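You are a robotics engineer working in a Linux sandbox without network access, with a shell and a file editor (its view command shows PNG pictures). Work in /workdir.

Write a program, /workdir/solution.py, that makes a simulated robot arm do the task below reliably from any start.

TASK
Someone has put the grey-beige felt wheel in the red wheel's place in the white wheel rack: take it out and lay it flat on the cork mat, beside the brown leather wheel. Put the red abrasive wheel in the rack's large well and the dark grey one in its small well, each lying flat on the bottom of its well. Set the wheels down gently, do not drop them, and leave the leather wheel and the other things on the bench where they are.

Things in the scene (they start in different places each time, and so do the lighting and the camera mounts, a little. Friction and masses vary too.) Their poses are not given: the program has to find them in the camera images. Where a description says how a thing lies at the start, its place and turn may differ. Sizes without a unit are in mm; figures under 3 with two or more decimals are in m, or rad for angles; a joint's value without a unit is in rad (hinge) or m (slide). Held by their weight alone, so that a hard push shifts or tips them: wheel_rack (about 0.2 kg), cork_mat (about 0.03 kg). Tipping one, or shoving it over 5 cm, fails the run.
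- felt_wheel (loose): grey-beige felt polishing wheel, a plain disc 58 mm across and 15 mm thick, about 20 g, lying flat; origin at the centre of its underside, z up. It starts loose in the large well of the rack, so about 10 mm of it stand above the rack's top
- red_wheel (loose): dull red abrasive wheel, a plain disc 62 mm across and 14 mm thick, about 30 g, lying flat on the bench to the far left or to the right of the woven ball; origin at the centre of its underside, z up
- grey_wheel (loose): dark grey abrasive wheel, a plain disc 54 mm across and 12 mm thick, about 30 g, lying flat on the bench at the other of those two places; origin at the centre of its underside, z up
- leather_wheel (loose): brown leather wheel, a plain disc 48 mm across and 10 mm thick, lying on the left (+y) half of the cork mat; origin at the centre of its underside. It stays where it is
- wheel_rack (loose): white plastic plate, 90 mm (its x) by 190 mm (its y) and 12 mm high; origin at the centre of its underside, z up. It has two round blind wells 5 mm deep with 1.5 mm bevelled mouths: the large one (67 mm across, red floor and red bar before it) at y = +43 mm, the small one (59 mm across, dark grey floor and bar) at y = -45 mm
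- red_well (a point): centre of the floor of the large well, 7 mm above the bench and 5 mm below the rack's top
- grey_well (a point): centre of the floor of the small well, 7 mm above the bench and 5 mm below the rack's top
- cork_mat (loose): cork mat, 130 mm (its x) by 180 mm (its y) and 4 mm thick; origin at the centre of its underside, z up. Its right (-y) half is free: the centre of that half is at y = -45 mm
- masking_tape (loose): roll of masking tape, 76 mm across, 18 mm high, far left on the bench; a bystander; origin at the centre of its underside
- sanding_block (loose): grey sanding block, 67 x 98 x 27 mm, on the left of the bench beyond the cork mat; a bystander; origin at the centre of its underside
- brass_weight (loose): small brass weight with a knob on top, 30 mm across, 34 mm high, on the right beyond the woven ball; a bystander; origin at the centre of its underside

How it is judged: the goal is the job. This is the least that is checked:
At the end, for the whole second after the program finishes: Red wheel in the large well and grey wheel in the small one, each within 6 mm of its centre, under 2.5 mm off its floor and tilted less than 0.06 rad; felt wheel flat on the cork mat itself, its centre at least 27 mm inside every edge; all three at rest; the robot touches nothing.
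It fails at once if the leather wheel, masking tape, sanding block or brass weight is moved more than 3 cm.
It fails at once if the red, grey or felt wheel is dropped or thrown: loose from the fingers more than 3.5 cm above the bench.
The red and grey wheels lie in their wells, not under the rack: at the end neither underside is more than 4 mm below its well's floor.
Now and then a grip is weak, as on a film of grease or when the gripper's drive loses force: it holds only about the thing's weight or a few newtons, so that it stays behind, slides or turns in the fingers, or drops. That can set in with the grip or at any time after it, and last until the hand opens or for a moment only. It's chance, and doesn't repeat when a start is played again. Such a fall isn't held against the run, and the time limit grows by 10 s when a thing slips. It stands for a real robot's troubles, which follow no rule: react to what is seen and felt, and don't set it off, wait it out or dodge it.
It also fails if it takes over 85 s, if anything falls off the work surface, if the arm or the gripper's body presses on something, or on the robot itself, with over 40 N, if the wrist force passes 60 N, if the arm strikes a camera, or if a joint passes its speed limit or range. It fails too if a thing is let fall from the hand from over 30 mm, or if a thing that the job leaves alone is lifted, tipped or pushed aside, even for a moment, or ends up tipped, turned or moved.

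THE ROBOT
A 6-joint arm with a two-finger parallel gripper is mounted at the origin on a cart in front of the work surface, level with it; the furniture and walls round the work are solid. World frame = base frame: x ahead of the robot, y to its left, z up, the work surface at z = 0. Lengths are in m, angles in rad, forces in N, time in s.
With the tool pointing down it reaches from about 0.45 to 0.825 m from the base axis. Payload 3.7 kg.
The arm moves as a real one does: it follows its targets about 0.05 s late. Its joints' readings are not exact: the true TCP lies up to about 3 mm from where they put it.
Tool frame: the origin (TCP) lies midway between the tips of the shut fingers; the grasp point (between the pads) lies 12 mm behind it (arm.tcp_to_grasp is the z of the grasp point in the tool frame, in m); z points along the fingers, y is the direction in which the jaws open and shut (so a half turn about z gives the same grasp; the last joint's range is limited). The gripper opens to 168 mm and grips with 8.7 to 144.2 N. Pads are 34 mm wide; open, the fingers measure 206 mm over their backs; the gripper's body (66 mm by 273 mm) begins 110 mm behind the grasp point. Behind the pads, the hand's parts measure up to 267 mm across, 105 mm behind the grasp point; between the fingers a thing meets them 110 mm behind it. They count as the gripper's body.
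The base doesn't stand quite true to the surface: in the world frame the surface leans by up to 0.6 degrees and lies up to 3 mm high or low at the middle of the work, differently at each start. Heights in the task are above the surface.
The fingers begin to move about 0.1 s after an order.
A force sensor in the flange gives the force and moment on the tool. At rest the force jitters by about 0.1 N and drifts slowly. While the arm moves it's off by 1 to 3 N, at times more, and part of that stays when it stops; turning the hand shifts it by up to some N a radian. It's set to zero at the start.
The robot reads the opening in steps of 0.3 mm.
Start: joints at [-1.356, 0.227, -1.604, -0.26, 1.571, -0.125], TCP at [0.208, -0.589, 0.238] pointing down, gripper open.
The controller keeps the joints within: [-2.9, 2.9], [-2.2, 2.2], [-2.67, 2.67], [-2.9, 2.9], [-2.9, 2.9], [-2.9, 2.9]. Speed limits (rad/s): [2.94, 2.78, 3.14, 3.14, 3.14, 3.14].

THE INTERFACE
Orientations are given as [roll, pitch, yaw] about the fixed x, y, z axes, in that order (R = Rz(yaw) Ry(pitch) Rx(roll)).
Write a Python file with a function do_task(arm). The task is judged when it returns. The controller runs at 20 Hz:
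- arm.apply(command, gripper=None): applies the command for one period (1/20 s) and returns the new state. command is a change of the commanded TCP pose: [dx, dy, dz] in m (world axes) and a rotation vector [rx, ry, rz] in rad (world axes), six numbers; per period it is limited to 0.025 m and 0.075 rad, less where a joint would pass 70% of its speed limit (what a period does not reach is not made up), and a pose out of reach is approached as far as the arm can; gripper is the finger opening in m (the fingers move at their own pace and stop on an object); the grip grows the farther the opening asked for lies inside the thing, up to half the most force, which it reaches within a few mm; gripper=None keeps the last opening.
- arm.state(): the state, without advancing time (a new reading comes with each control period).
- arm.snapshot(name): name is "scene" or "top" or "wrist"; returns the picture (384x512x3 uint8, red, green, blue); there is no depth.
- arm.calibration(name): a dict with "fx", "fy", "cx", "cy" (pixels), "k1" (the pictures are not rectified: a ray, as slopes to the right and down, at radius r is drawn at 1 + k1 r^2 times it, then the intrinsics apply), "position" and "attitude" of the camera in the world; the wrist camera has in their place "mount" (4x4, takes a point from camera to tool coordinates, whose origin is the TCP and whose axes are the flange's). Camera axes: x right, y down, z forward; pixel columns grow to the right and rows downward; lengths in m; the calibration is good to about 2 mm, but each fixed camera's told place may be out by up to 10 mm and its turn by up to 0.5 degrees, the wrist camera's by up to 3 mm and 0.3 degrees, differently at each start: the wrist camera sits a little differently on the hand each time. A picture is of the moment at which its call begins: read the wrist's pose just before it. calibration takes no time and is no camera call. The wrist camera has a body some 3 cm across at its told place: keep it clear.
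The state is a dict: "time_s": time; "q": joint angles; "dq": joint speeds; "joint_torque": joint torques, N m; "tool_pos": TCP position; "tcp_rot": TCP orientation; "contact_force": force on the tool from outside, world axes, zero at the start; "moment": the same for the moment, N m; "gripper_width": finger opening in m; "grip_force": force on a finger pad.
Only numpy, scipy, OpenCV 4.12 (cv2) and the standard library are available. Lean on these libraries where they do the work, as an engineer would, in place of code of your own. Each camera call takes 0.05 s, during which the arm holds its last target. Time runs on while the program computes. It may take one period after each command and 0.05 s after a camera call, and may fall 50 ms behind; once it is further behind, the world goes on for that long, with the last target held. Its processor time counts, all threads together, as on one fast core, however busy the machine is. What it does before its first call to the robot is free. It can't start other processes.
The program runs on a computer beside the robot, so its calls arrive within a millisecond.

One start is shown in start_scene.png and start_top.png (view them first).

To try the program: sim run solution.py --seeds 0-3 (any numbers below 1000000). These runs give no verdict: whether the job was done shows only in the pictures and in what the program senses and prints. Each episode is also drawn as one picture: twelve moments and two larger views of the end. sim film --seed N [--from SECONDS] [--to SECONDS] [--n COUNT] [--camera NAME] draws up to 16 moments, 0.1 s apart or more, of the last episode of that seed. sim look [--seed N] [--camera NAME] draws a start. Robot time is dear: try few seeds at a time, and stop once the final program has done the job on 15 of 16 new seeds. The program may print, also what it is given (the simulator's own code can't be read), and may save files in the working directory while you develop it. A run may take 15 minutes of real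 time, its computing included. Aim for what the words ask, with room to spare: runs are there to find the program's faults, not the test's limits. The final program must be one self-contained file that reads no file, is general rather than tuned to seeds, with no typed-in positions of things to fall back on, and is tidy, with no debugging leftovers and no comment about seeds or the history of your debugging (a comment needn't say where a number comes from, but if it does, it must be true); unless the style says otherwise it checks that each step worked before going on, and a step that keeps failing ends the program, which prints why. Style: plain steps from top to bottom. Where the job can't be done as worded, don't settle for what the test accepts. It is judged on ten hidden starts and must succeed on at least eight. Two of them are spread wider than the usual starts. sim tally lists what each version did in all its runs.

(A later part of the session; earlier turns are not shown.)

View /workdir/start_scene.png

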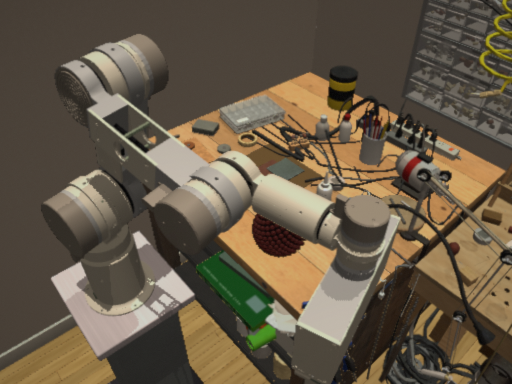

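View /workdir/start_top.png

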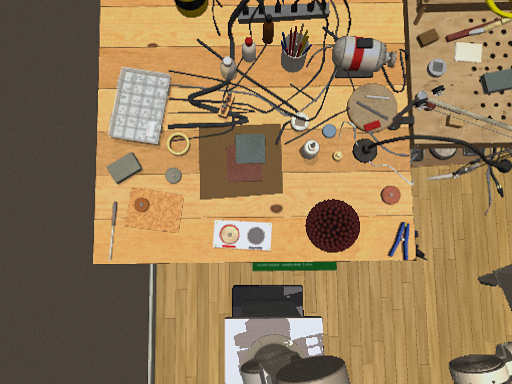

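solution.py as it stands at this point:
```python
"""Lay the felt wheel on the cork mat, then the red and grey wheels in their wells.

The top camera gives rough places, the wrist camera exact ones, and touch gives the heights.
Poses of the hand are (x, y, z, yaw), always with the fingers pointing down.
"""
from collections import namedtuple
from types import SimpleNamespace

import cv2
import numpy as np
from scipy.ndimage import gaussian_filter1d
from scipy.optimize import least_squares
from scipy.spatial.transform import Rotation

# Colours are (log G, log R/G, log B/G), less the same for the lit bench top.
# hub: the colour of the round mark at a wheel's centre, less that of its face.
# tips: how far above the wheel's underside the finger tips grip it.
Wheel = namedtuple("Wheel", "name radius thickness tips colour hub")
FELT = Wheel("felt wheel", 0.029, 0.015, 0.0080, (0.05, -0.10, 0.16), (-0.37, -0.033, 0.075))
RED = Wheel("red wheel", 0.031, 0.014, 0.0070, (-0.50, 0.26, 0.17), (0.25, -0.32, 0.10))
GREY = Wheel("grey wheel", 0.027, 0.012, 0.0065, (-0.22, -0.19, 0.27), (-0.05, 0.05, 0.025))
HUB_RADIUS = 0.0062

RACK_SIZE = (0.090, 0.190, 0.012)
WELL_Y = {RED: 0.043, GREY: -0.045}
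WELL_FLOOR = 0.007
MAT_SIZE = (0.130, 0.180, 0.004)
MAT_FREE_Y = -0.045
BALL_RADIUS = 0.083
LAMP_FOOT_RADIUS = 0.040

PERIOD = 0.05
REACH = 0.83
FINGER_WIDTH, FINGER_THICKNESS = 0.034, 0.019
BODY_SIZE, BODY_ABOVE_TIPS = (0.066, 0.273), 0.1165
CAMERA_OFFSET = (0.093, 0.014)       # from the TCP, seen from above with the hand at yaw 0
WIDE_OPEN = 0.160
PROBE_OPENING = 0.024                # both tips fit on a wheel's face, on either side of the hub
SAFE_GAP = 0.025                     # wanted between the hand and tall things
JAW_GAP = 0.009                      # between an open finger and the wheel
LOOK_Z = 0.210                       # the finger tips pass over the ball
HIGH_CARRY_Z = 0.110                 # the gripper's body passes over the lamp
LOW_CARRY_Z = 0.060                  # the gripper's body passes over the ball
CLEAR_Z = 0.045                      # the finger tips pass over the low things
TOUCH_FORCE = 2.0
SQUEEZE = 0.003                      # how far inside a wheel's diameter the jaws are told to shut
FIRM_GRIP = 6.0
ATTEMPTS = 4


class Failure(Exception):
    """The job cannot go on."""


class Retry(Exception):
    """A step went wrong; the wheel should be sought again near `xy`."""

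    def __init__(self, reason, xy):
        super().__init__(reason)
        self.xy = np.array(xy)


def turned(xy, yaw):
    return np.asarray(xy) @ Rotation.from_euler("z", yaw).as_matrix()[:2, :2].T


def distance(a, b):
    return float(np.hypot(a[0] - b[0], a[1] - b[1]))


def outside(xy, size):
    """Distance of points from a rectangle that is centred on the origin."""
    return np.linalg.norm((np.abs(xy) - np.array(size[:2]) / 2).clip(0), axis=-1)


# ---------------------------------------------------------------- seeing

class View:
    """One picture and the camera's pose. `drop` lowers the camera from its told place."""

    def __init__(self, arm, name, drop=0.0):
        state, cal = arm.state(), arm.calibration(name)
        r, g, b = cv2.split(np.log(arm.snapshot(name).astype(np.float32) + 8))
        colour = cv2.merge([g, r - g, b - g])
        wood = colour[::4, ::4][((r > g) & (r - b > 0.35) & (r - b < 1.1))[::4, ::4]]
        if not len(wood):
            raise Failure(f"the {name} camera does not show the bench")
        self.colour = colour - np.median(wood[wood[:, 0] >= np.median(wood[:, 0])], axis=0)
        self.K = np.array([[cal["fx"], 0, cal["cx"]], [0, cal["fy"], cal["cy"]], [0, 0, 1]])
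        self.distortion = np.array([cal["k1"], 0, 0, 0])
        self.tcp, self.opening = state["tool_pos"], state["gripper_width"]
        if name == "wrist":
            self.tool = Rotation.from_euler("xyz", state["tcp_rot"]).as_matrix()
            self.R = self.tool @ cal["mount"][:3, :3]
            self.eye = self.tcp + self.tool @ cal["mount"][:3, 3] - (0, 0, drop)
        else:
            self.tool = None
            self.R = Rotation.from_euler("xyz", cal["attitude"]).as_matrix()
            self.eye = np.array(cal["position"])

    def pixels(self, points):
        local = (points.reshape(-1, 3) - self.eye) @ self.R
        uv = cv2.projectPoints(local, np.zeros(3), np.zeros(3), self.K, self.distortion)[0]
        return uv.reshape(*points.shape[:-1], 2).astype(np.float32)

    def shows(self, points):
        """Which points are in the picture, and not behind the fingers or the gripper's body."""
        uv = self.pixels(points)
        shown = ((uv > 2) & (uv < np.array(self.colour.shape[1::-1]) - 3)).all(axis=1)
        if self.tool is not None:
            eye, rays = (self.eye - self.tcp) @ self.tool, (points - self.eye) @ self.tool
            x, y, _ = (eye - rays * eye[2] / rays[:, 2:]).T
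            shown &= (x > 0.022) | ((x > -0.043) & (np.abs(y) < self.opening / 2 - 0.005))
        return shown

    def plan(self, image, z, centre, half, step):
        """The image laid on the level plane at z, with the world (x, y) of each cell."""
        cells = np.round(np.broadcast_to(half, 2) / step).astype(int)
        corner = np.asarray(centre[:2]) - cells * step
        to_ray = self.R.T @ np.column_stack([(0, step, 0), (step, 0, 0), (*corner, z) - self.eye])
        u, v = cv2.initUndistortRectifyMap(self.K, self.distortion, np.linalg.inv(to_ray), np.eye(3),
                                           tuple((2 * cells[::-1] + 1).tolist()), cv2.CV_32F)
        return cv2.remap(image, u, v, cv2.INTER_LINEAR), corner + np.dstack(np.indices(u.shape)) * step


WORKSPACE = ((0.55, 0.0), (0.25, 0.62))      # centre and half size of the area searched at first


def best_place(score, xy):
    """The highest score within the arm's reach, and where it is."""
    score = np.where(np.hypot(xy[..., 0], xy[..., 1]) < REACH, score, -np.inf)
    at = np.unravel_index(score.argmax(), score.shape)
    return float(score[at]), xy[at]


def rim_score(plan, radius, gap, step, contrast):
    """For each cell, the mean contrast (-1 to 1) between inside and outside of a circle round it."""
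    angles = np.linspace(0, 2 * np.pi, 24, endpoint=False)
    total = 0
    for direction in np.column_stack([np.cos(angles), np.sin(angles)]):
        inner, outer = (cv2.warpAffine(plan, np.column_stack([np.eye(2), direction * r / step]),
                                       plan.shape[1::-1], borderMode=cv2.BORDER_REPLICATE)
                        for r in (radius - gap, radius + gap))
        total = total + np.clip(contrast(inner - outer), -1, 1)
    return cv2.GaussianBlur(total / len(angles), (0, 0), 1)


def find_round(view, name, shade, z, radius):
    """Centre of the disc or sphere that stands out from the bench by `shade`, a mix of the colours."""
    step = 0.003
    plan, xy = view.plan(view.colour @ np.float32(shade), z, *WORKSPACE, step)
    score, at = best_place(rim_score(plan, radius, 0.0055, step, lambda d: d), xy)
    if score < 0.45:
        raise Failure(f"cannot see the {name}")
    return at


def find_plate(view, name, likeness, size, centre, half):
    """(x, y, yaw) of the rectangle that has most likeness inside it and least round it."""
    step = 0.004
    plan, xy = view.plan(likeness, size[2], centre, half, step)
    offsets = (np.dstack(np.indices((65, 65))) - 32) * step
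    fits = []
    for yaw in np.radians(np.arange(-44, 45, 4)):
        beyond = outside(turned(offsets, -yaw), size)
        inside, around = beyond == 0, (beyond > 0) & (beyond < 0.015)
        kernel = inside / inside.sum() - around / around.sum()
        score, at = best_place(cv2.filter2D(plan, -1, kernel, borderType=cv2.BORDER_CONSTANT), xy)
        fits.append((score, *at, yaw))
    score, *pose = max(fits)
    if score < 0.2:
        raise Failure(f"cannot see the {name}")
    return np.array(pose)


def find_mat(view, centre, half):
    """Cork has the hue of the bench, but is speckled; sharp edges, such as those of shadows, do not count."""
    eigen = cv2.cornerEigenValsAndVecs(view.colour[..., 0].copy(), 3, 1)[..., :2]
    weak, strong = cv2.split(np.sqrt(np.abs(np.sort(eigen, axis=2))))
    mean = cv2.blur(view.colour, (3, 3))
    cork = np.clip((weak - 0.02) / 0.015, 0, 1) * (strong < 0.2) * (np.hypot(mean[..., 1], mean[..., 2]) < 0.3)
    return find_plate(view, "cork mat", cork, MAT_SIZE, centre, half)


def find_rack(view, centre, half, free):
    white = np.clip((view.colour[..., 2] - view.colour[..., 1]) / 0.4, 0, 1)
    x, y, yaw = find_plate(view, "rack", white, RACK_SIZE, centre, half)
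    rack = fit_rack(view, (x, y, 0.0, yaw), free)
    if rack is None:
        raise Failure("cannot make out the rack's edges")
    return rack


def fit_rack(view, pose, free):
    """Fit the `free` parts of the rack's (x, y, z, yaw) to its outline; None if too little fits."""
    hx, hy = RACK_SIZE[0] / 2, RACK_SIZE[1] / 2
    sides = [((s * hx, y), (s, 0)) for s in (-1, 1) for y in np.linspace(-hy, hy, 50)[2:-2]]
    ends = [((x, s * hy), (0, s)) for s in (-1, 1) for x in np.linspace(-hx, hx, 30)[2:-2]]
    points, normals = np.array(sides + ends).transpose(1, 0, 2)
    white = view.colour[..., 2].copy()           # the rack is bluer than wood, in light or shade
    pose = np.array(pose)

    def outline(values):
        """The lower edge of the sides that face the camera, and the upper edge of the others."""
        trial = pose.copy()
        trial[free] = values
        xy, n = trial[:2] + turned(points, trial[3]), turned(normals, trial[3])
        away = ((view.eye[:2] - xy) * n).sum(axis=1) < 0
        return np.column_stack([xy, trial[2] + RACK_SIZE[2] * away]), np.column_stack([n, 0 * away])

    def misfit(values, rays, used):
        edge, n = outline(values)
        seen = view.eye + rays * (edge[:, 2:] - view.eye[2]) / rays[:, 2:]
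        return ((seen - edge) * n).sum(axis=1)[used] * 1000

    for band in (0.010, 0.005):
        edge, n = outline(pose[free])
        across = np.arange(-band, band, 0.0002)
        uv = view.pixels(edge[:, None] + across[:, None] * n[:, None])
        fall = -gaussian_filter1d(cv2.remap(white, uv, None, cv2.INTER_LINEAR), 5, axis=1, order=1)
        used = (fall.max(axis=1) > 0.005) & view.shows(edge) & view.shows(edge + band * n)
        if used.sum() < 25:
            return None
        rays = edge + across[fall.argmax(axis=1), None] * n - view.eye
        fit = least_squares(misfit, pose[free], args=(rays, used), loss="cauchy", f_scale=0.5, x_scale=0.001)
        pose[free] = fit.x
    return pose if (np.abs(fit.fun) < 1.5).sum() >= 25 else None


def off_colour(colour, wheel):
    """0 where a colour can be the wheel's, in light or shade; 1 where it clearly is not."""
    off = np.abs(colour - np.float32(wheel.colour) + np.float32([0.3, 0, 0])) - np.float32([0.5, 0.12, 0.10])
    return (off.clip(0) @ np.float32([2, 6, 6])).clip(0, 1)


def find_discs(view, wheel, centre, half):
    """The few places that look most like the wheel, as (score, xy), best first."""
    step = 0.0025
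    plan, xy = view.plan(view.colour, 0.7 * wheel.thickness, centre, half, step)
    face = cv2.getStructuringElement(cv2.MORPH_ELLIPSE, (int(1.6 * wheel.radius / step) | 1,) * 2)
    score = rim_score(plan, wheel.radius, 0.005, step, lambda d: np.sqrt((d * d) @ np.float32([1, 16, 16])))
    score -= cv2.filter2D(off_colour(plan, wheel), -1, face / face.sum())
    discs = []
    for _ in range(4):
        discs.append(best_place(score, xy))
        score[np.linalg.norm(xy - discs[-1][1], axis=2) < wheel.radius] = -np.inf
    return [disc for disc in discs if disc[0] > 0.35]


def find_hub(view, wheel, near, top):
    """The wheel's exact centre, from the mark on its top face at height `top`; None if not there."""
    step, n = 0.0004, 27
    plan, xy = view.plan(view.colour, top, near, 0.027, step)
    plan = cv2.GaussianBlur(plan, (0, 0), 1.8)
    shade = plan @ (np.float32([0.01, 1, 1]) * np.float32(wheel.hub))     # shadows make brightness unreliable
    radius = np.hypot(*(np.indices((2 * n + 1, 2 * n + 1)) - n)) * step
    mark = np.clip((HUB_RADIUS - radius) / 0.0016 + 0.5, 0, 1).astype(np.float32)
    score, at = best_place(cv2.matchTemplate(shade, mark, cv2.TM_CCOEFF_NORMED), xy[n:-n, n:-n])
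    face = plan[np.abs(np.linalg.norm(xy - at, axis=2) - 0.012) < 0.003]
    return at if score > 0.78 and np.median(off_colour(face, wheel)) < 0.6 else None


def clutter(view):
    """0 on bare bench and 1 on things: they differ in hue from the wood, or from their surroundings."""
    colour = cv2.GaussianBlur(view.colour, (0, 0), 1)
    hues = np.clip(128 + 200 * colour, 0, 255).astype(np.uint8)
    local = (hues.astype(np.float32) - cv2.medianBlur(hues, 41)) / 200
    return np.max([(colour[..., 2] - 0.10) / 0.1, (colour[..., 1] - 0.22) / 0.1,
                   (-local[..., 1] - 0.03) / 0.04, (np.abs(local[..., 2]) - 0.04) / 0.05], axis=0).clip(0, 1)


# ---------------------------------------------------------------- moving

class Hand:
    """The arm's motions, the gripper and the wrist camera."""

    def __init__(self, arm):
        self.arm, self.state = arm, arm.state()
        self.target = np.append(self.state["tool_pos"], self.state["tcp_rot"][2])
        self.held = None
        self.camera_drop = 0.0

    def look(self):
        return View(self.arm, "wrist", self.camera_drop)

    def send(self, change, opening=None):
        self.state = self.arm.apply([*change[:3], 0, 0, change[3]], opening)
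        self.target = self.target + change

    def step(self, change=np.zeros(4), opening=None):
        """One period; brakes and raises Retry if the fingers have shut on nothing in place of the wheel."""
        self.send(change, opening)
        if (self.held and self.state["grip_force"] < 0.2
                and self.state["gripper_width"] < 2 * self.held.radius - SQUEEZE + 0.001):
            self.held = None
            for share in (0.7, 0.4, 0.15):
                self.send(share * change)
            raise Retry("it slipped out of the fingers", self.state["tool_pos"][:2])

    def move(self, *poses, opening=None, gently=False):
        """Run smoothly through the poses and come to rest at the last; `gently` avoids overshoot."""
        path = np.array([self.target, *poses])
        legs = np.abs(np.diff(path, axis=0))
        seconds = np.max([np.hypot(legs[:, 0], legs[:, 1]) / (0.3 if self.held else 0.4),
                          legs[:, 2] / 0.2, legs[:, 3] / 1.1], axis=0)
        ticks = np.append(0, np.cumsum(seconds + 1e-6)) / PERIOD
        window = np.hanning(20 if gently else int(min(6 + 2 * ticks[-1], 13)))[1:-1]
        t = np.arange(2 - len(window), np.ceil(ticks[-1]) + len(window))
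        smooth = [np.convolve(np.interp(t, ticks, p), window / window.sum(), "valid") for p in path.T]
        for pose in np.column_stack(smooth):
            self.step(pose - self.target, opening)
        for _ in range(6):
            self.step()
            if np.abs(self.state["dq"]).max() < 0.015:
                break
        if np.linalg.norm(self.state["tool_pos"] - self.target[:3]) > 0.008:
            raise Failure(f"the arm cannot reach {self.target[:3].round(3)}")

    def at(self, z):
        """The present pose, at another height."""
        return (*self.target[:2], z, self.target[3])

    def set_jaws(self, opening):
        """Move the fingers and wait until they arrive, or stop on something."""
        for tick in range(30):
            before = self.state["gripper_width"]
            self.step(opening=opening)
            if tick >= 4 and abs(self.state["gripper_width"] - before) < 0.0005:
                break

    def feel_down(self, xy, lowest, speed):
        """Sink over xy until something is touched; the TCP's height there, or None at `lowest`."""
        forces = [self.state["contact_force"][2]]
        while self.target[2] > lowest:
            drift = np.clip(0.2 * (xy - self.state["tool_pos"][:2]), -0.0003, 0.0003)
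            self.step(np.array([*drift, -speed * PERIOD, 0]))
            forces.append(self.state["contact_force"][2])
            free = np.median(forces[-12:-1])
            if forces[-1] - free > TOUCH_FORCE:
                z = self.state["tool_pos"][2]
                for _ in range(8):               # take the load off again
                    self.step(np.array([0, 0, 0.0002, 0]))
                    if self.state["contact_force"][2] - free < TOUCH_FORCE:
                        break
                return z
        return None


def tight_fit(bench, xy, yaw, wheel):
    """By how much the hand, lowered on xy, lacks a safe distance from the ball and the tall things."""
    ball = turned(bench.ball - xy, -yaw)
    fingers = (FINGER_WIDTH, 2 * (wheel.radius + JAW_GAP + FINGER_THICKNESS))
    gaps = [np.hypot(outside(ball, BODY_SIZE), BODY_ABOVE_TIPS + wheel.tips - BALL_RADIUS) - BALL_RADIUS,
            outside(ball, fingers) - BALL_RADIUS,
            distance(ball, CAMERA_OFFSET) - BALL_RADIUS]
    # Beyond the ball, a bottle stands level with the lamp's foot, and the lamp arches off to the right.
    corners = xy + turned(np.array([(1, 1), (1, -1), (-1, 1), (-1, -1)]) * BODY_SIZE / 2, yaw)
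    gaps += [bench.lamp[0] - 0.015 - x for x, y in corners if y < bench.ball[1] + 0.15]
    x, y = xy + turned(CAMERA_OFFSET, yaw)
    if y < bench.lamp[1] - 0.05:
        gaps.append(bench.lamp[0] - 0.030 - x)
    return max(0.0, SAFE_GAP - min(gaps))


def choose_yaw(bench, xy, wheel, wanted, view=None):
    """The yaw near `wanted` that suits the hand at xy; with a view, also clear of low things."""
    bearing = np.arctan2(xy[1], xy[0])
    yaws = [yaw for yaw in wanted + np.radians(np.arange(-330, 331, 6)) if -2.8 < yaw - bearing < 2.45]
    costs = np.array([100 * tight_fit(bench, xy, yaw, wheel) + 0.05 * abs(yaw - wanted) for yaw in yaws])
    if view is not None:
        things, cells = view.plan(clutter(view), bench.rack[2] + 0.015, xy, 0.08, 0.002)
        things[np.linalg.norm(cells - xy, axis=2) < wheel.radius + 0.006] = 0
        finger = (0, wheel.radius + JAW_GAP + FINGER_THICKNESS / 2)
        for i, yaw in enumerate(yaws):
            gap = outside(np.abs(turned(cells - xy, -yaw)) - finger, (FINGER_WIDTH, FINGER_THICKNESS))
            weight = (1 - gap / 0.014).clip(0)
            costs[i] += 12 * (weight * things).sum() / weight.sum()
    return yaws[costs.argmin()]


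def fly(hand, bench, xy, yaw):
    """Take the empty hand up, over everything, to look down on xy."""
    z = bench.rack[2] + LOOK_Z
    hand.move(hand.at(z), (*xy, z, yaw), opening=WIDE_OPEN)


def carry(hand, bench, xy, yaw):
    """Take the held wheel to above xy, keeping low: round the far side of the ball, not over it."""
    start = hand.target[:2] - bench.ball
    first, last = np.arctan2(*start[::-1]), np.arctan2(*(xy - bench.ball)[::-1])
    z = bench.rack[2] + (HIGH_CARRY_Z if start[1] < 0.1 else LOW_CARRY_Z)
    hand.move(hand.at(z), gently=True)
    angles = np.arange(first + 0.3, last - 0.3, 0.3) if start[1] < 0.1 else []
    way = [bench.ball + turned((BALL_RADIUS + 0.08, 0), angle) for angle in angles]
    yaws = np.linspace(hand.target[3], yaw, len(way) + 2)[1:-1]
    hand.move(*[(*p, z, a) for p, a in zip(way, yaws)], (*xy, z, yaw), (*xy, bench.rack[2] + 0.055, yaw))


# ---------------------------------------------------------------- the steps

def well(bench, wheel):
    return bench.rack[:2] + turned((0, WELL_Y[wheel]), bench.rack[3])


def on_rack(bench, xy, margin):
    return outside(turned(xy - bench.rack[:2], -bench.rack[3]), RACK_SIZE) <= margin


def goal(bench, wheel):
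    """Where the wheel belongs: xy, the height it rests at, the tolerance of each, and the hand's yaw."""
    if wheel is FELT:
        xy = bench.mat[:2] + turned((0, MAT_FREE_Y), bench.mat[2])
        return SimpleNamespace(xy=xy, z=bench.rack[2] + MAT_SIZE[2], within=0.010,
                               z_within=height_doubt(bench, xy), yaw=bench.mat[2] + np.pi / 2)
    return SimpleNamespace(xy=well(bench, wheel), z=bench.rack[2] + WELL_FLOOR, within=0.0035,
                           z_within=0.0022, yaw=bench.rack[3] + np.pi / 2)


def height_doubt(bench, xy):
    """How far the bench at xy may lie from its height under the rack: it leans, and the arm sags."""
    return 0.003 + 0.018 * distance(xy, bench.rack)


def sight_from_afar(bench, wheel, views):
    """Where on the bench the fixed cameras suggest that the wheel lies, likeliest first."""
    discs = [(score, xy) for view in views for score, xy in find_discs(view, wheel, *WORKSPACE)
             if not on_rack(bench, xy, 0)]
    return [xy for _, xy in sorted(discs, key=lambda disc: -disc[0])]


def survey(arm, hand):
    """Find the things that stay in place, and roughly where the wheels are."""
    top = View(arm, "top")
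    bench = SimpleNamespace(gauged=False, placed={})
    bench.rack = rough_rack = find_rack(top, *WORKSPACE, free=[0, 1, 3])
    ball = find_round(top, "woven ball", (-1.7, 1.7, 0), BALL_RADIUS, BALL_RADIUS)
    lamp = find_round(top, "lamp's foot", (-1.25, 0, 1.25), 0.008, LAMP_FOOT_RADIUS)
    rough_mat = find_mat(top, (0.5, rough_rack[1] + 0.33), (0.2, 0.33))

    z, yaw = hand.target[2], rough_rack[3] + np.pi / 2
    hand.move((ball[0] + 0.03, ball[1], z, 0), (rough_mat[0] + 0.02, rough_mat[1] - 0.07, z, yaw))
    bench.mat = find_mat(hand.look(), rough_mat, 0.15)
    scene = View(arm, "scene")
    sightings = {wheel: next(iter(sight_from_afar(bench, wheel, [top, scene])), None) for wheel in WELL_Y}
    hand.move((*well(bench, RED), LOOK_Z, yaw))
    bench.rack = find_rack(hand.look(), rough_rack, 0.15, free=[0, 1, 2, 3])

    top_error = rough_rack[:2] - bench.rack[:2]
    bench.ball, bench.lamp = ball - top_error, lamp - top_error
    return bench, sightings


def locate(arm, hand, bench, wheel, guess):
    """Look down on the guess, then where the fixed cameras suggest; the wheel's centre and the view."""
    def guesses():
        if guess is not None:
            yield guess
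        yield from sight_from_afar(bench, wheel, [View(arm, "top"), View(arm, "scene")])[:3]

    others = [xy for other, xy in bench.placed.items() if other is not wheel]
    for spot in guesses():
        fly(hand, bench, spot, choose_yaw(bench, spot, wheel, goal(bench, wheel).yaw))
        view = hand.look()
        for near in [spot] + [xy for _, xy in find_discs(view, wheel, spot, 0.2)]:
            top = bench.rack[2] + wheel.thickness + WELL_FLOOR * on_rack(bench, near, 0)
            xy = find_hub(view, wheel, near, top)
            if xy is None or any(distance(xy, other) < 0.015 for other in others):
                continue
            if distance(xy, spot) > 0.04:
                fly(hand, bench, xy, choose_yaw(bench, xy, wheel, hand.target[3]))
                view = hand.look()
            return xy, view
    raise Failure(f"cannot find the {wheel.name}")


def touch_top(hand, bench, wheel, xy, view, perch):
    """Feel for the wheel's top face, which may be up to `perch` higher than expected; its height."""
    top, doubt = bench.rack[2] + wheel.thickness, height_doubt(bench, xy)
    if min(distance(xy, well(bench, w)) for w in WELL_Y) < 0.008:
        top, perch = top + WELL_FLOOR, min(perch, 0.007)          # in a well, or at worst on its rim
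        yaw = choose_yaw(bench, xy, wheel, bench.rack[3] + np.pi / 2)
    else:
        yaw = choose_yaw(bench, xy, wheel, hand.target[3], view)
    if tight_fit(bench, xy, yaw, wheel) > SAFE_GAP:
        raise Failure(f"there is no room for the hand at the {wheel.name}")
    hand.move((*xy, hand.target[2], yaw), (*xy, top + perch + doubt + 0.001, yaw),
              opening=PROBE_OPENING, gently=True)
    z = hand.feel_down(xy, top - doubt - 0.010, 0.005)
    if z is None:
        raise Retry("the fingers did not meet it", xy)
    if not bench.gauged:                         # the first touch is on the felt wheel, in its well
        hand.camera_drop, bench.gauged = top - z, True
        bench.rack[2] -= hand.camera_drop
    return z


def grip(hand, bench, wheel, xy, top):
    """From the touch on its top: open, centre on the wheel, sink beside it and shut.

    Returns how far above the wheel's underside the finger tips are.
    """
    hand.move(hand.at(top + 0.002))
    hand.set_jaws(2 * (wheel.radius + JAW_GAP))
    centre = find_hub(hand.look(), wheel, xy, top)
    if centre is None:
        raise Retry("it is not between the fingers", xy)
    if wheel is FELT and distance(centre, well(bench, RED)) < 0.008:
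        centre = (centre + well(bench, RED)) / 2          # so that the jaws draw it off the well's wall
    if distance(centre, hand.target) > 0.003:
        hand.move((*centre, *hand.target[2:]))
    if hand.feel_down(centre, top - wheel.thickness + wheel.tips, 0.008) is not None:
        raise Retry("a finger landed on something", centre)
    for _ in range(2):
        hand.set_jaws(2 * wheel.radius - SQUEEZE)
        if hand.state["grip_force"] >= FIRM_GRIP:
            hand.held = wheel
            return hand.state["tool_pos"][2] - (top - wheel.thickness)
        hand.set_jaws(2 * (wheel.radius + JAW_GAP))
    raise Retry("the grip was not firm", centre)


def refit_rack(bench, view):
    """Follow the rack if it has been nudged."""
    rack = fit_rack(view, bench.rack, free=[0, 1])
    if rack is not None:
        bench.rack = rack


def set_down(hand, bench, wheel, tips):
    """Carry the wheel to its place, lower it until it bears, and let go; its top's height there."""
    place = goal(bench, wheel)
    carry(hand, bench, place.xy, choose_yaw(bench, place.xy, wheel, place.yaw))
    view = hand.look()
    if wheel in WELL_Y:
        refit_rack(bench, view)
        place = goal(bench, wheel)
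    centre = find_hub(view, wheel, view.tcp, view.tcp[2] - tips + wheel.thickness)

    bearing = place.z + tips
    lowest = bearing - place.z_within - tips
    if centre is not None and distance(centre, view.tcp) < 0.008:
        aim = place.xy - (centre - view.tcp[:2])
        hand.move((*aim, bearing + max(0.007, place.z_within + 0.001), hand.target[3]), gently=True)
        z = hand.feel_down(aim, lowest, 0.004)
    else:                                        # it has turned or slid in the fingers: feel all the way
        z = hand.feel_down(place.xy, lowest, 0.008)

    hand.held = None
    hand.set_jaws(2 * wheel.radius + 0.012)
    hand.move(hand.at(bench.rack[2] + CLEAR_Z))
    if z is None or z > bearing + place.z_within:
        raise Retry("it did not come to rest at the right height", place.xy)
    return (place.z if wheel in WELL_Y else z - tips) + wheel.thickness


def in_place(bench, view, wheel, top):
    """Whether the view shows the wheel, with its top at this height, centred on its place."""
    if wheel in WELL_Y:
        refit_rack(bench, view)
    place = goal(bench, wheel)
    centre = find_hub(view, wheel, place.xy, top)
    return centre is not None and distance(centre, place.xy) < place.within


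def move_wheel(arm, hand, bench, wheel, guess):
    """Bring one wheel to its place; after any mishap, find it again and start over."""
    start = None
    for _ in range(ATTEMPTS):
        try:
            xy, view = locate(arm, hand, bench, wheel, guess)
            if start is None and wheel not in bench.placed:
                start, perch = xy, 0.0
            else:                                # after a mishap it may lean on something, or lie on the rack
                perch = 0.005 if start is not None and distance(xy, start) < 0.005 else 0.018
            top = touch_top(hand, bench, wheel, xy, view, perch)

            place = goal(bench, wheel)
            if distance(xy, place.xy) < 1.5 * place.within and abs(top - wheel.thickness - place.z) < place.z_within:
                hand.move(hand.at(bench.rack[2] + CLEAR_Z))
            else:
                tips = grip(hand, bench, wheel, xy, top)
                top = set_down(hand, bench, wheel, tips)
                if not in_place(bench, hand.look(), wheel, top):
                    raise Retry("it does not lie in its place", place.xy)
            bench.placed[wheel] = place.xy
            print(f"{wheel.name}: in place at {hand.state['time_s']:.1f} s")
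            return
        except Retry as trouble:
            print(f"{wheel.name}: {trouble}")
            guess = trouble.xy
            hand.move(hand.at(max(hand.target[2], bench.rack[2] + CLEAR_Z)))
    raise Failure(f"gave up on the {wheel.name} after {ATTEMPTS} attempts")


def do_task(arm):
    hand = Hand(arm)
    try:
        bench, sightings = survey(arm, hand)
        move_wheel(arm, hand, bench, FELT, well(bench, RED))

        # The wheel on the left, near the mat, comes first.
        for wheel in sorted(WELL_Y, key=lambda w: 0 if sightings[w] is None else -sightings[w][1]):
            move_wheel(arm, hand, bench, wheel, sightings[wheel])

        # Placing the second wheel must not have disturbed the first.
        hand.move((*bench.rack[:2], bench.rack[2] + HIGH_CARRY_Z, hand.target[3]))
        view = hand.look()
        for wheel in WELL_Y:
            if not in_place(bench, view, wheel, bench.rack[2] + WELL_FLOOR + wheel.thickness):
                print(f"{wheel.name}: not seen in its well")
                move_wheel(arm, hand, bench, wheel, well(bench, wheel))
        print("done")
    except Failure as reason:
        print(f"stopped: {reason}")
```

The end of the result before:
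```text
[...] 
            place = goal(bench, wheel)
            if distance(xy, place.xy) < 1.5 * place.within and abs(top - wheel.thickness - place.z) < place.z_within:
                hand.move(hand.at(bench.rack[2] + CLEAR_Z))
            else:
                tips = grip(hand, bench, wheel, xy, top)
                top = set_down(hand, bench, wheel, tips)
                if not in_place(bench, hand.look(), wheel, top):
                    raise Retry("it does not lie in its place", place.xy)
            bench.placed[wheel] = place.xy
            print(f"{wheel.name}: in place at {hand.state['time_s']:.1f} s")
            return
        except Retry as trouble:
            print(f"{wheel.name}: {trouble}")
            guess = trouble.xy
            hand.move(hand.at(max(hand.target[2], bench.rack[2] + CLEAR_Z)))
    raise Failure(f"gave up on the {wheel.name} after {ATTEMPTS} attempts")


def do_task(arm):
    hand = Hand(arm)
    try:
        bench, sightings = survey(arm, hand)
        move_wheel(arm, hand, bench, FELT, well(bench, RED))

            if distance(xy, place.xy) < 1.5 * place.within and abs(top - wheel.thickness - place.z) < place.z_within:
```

```bash
cd /workdir; python3 - <<'E'
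s=open('solution.py').read()
def rep(a,b):
    global s
    assert s.count(a)==1,a
    s=s.replace(a,b)
rep("def on_rack(bench, xy, margin):","def on_rack(bench, xy):"); rep("RACK_SIZE) <= margin","RACK_SIZE) == 0")
rep("on_rack(bench, xy, 0)","on_rack(bench, xy)"); rep("on_rack(bench, near, 0)","on_rack(bench, near)")
rep("    rough_mat = find_mat(top, (0.5, rough_rack[1] + 0.33), (0.2, 0.33))","    rough_mat = find_mat(top, rough_rack[:2] + (0.05, 0.33), (0.2, 0.33))      # anywhere left of the rack")
rep("    if min(distance(xy, well(bench, w)) for w in WELL_Y) < 0.008:","    if any(distance(xy, well(bench, w)) < 0.008 for w in WELL_Y if w is wheel or w not in bench.placed):")
rep("else 0.018","else 0.022")
rep('''            if distance(xy, place.xy) < 1.5 * place.within and abs(top - wheel.thickness - place.z) < place.z_within:
''','''            level = abs(top - wheel.thickness - place.z) < place.z_within
            if level and distance(xy, place.xy) < 1.5 * place.within:       # it has settled in its place
''')
rep('''    hand.move(*[(*p, z, a) for p, a in zip(way, yaws)], (*xy, z, yaw), (*xy, bench.rack[2] + 0.055, yaw))''','''    hand.move(*[(*p, z, a) for p, a in zip(way, yaws)], (*xy, z, yaw), (*xy, bench.rack[2] + HOVER_Z, yaw))''')
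rep("CLEAR_Z = 0.045 ","HOVER_Z = 0.055                      # a held wheel clears the rack, even if it has turned\nCLEAR_Z = 0.045 ")
rep("    top_error = rough_rack","    # Both cameras have seen the rack, which tells how far the top camera is out.\n    top_error = rough_rack")
open('solution.py','w').write(s)
E
cat > batch.sh <<'E'
for s in "$@"; do sim run solution.py --seeds $s > o_$s.txt & done; wait
for s in "$@"; do grep -v -e '^1 run' -e printed: -e drawn o_$s.txt; done
python3 - "$@" <<'P'
import sys,re,cv2,numpy as np
o=[]
for s in sys.argv[1:]:
    im=cv2.imread(re.search(r'picture: (\S+)',open(f'o_{s}.txt').read()).group(1))
    o.append(np.hstack([cv2.resize(im[770:1020,240:400],None,fx=1.6,fy=1.6,interpolation=cv2.INTER_CUBIC),cv2.resize(im[830:1000,700:1100],(940,400),interpolation=cv2.INTER_CUBIC)]))
cv2.imwrite('m.png',np.vstack(o))
P
E
bash batch.sh 101 102 103 104
```

View /workdir/m.png

```text
seed 101: ran (56.51 s, 0.31 s of it while the program computed)
  peaks (forces smoothed over 0.04 s; joint_speed as a share of its limit): {'wrist_N': 7.59, 'joint_speed': 0.33}
    felt wheel: in place at 19.2 s
    grey wheel: in place at 34.1 s
    red wheel: in place at 54.1 s
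    done
seed 102: ran (55.58 s, 0.33 s of it while the program computed)
  peaks (forces smoothed over 0.04 s; joint_speed as a share of its limit): {'wrist_N': 7.29, 'joint_speed': 0.46}
    felt wheel: in place at 18.5 s
    grey wheel: in place at 34.4 s
    red wheel: in place at 53.2 s
    done
seed 103: ran (60.32 s, 0.32 s of it while the program computed)
  peaks (forces smoothed over 0.04 s; joint_speed as a share of its limit): {'wrist_N': 11.74, 'joint_speed': 0.47}
    felt wheel: in place at 18.9 s
    grey wheel: in place at 34.7 s
    red wheel: in place at 57.9 s
    done
seed 104: ran (57.53 s, 0.33 s of it while the program computed)
  peaks (forces smoothed over 0.04 s; joint_speed as a share of its limit): {'wrist_N': 7.87, 'joint_speed': 0.4}
    felt wheel: in place at 20.6 s
    red wheel: in place at 36.0 s
    grey wheel: in place at 55.2 s
    done
```

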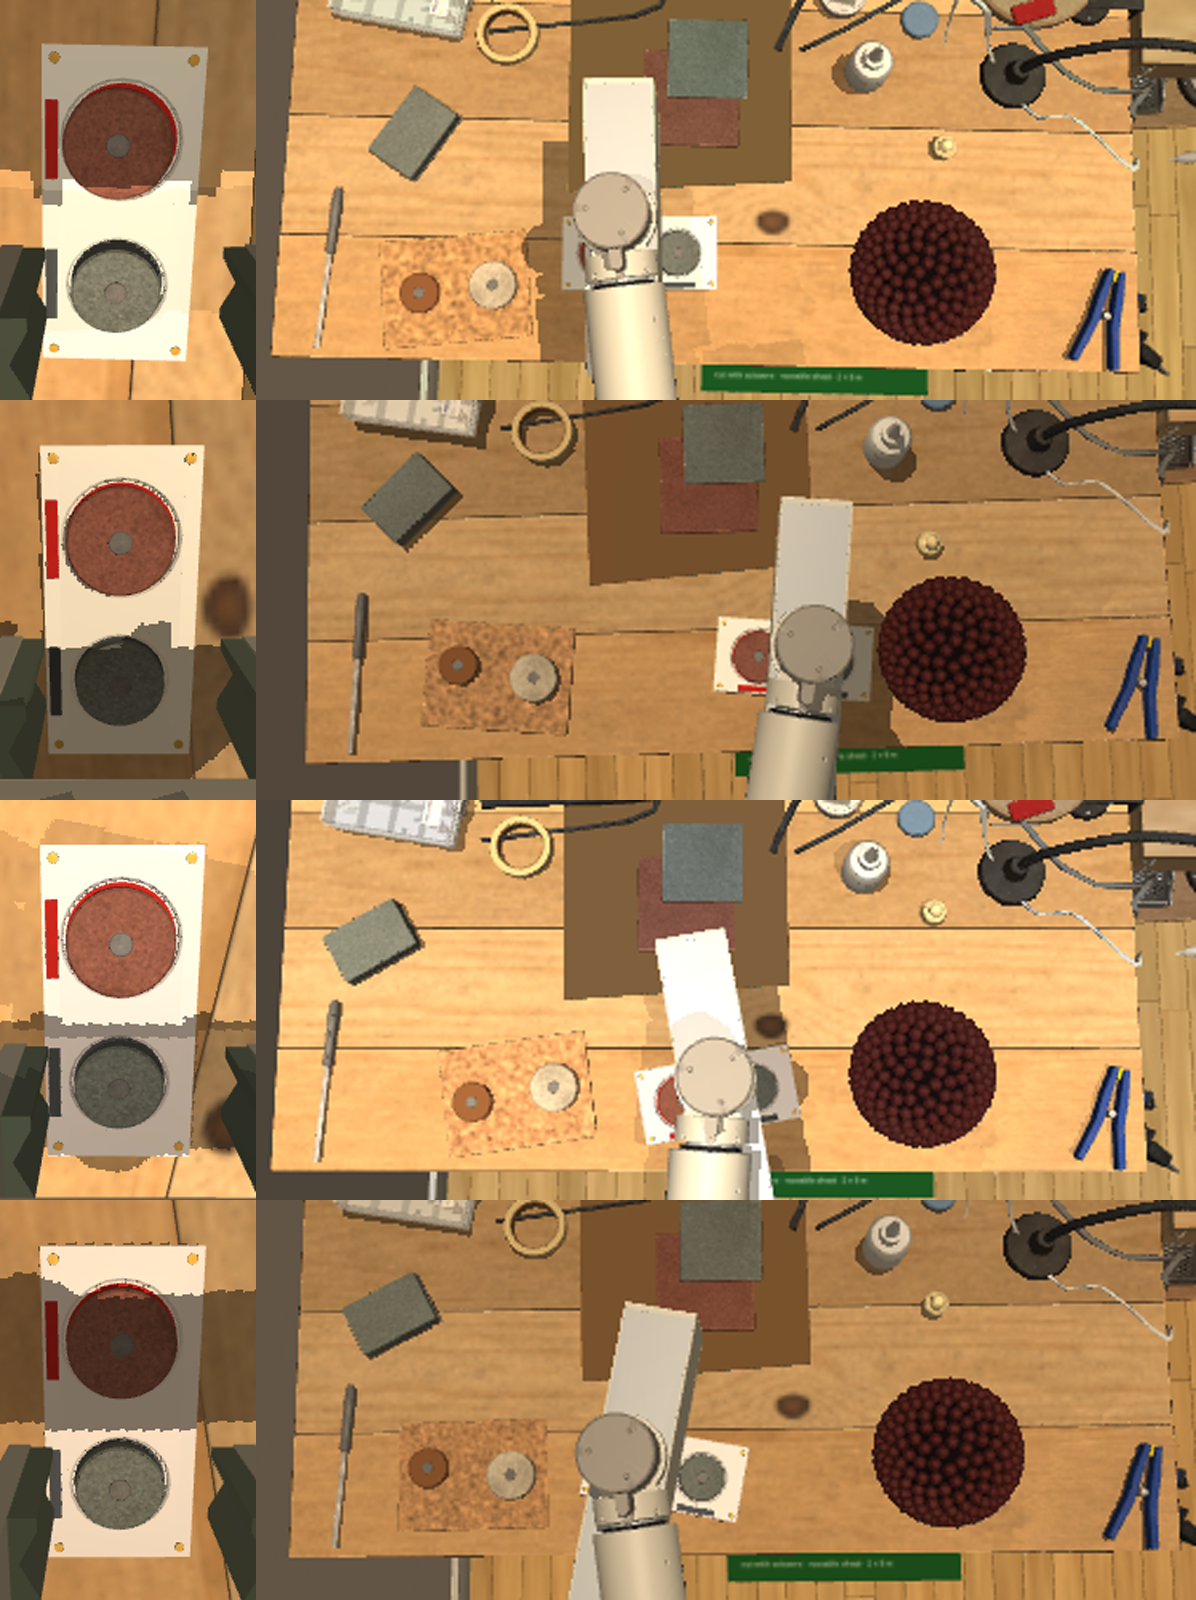

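```bash
cd /workdir; bash batch.sh 2105 2106 2107 2108; cp m.png m2.png; bash batch.sh 30109 30110 30111 30112; python3 -c "
import cv2,numpy as np; cv2.imwrite('m.png',cv2.resize(np.hstack([cv2.imread('m2.png'),cv2.imread('m.png')]),None,fx=.8,fy=.8,interpolation=cv2.INTER_AREA))"
```

View /workdir/m.png

```text
seed 2105: ran (62.17 s, 0.32 s of it while the program computed)
  peaks (forces smoothed over 0.04 s; joint_speed as a share of its limit): {'wrist_N': 9.98, 'joint_speed': 0.41}
    felt wheel: in place at 19.4 s
    red wheel: in place at 35.3 s
    grey wheel: in place at 59.8 s
    done
seed 2106: ran (57.57 s, 0.32 s of it while the program computed)
  peaks (forces smoothed over 0.04 s; joint_speed as a share of its limit): {'wrist_N': 13.03, 'joint_speed': 0.36}
    felt wheel: in place at 18.6 s
    grey wheel: in place at 34.0 s
    red wheel: in place at 55.2 s
    done
seed 2107: ran (59.12 s, 0.32 s of it while the program computed)
  peaks (forces smoothed over 0.04 s; joint_speed as a share of its limit): {'wrist_N': 11.45, 'joint_speed': 0.32}
    felt wheel: in place at 19.4 s
    red wheel: in place at 34.5 s
    grey wheel: in place at 56.7 s
    done
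seed 2108: ran (57.37 s, 0.32 s of it while the program computed)
  peaks (forces smoothed over 0.04 s; joint_speed as a share of its limit): {'wrist_N': 13.11, 'joint_speed': 0.37}
    felt wheel: in place at 19.7 s
    grey wheel: in place at 35.4 s
    red wheel: in place at 55.0 s
    done
seed 30109: ran (56.71 s, 0.31 s of it while the program computed)
  peaks (forces smoothed over 0.04 s; joint_speed as a share of its limit): {'wrist_N': 7.96, 'joint_speed': 0.42}
    felt wheel: in place at 19.1 s
    grey wheel: in place at 35.3 s
    red wheel: in place at 54.3 s
    done
seed 30110: ran (57.43 s, 0.33 s of it while the program computed)
  peaks (forces smoothed over 0.04 s; joint_speed as a share of its limit): {'wrist_N': 8.09, 'joint_speed': 0.41}
    felt wheel: in place at 19.3 s
    grey wheel: in place at 35.9 s
    red wheel: in place at 55.0 s
    done
seed 30111: ran (59.07 s, 0.32 s of it while the program computed)
  peaks (forces smoothed over 0.04 s; joint_speed as a share of its limit): {'wrist_N': 8.81, 'joint_speed': 0.38}
    felt wheel: in place at 20.8 s
    red wheel: in place at 37.0 s
    grey wheel: in place at 56.7 s
    done
seed 30112: ran (60.66 s, 0.31 s of it while the program computed)
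  peaks (forces smoothed over 0.04 s; joint_speed as a share of its limit): {'wrist_N': 6.97, 'joint_speed': 0.51}
    felt wheel: in place at 20.2 s
    red wheel: in place at 38.2 s
    grey wheel: in place at 58.3 s
    done
```

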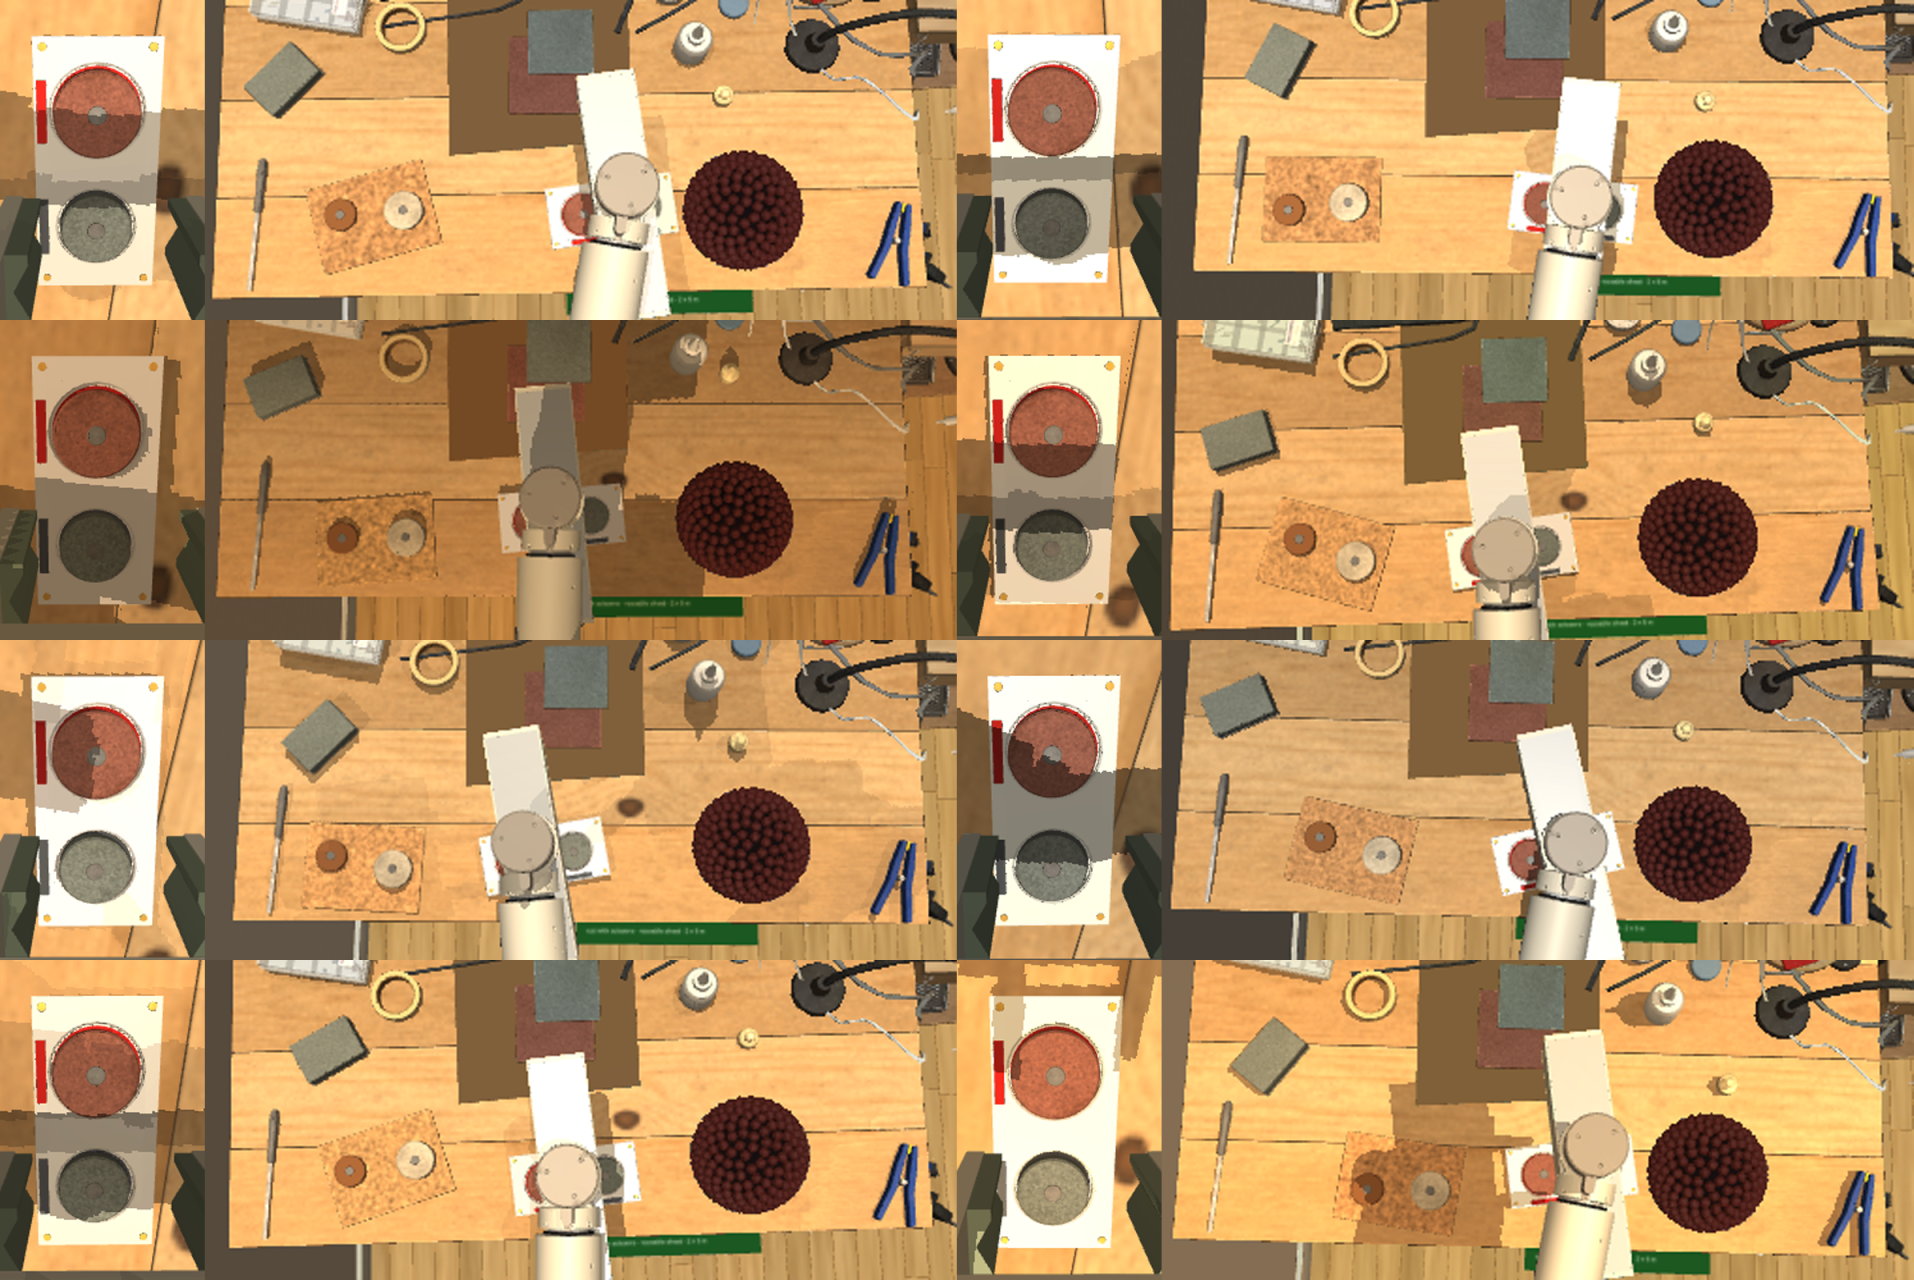

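```bash
cd /workdir; bash batch.sh 777113 777114 777115 777116; sim tally
```

View /workdir/m.png

```text
seed 777113: ran (59.93 s, 0.33 s of it while the program computed)
  peaks (forces smoothed over 0.04 s; joint_speed as a share of its limit): {'wrist_N': 7.66, 'joint_speed': 0.4}
    felt wheel: in place at 20.3 s
    grey wheel: in place at 38.0 s
    red wheel: in place at 57.5 s
    done
seed 777114: ran (60.88 s, 0.33 s of it while the program computed)
  peaks (forces smoothed over 0.04 s; joint_speed as a share of its limit): {'wrist_N': 9.11, 'joint_speed': 0.41}
    felt wheel: in place at 20.7 s
    grey wheel: in place at 37.2 s
    red wheel: in place at 58.5 s
    done
seed 777115: ran (59.13 s, 0.33 s of it while the program computed)
  peaks (forces smoothed over 0.04 s; joint_speed as a share of its limit): {'wrist_N': 9.47, 'joint_speed': 0.4}
    felt wheel: in place at 20.9 s
    grey wheel: in place at 37.7 s
    red wheel: in place at 56.7 s
    done
seed 777116: ran (55.17 s, 0.32 s of it while the program computed)
  peaks (forces smoothed over 0.04 s; joint_speed as a share of its limit): {'wrist_N': 8.55, 'joint_speed': 0.39}
    felt wheel: in place at 18.3 s
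    grey wheel: in place at 33.5 s
    red wheel: in place at 52.8 s
    done
version 1, p0.py: 1 runs, on seeds 0; peak wrist force 0 N, highest fall 0 mm, largest shift of a thing to be left alone 0 mm
version 2, p1.py: 1 runs, on seeds 0; peak wrist force 49 N, highest fall 0 mm, largest shift of a thing to be left alone 0 mm
version 3, p2.py: 3 runs, on seeds 5,20,27; peak wrist force 60 N, highest fall 0 mm, largest shift of a thing to be left alone 0 mm
version 4, dev.py: 1 runs, on seeds 0; peak wrist force 9 N, highest fall 0 mm, largest shift of a thing to be left alone 0 mm
version 5, dev.py: 1 runs, on seeds 0; peak wrist force 9 N, highest fall 0 mm, largest shift of a thing to be left alone 0 mm
version 6, dev.py: 3 runs, on seeds 5,7,27; peak wrist force 9 N, highest fall 0 mm, largest shift of a thing to be left alone 6 mm
version 7, dev.py: 4 runs, on seeds 13,17,20,28; peak wrist force 13 N, highest fall 0 mm, largest shift of a thing to be left alone 0 mm
version 8, f2.py: 1 runs, on seeds 6; peak wrist force 8 N, highest fall 4 mm, largest shift of a thing to be left alone 0 mm
version 9, f3.py: 1 runs, on seeds 23; peak wrist force 10 N, highest fall 0 mm, largest shift of a thing to be left alone 0 mm
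version 10, f1.py: 1 runs, on seeds 4; peak wrist force 10 N, highest fall 0 mm, largest shift of a thing to be left alone 0 mm
version 11, solution.py as it stands: 16 runs, on seeds 101-104,2105-2108,30109-30112,777113-777116; peak wrist force 13 N, highest fall 0 mm, largest shift of a thing to be left alone 0 mm
```

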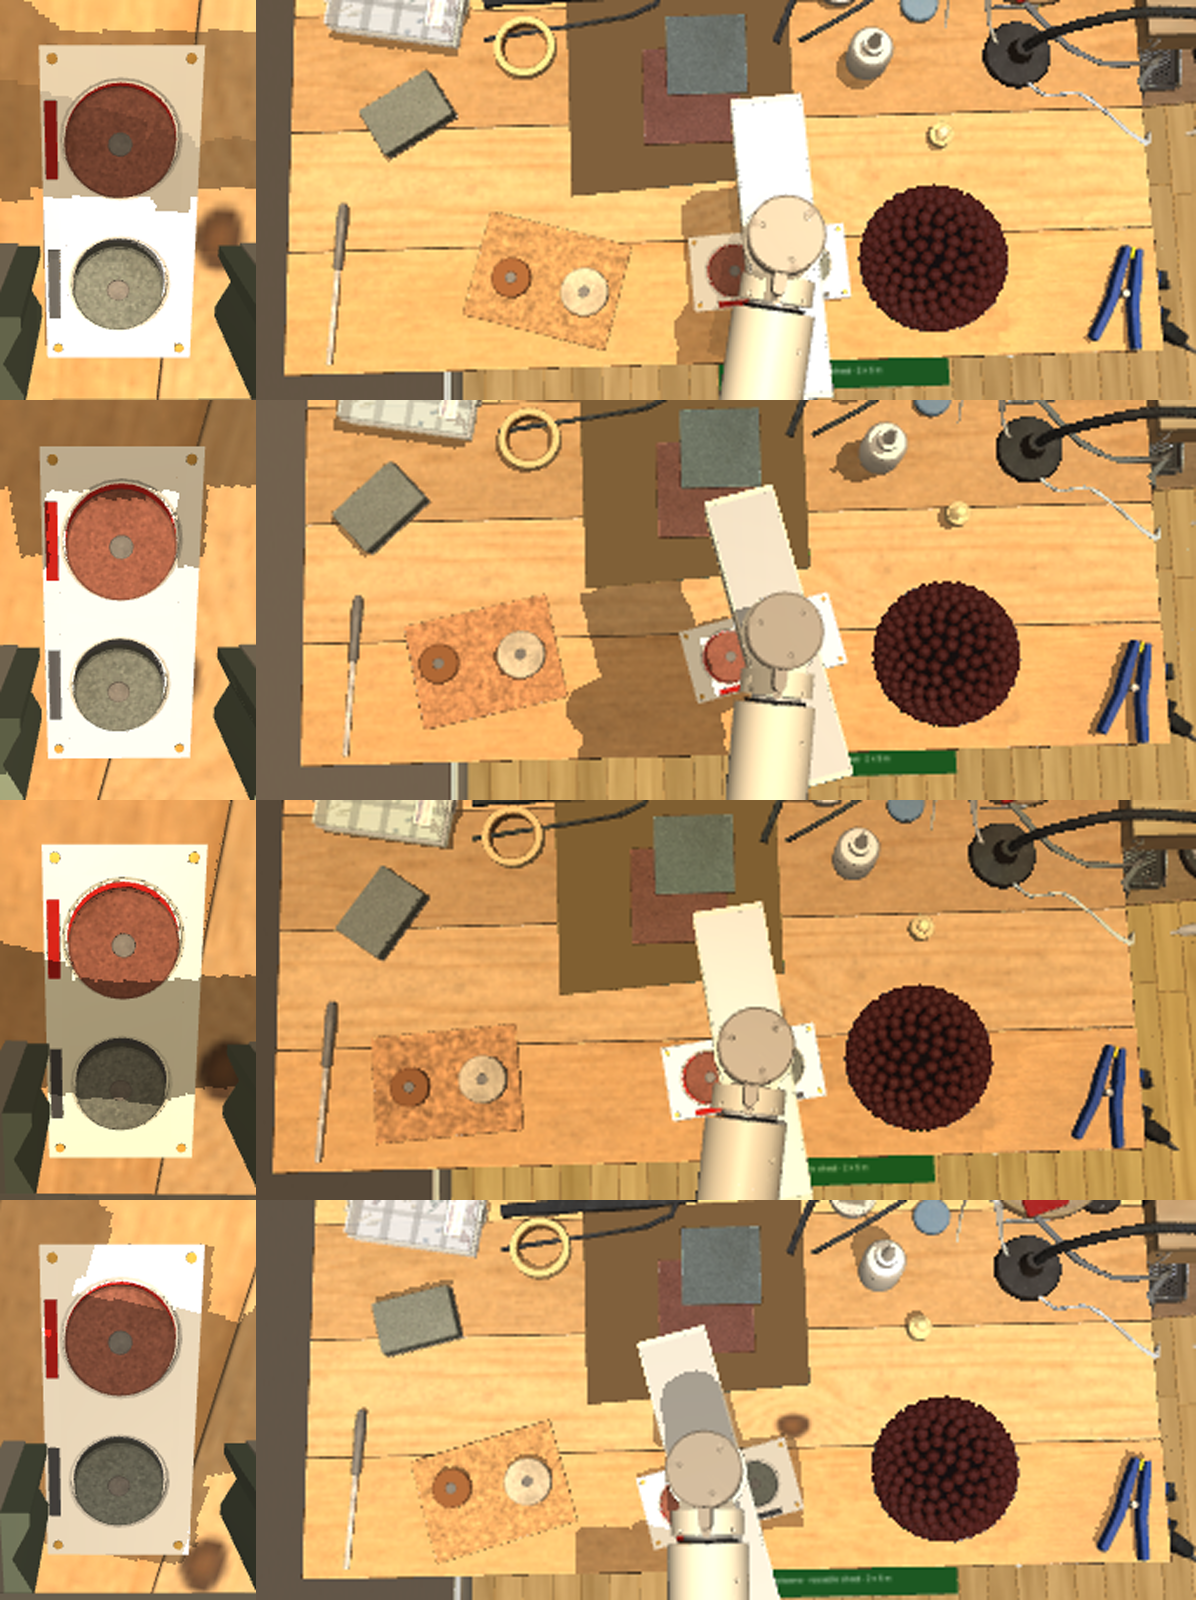

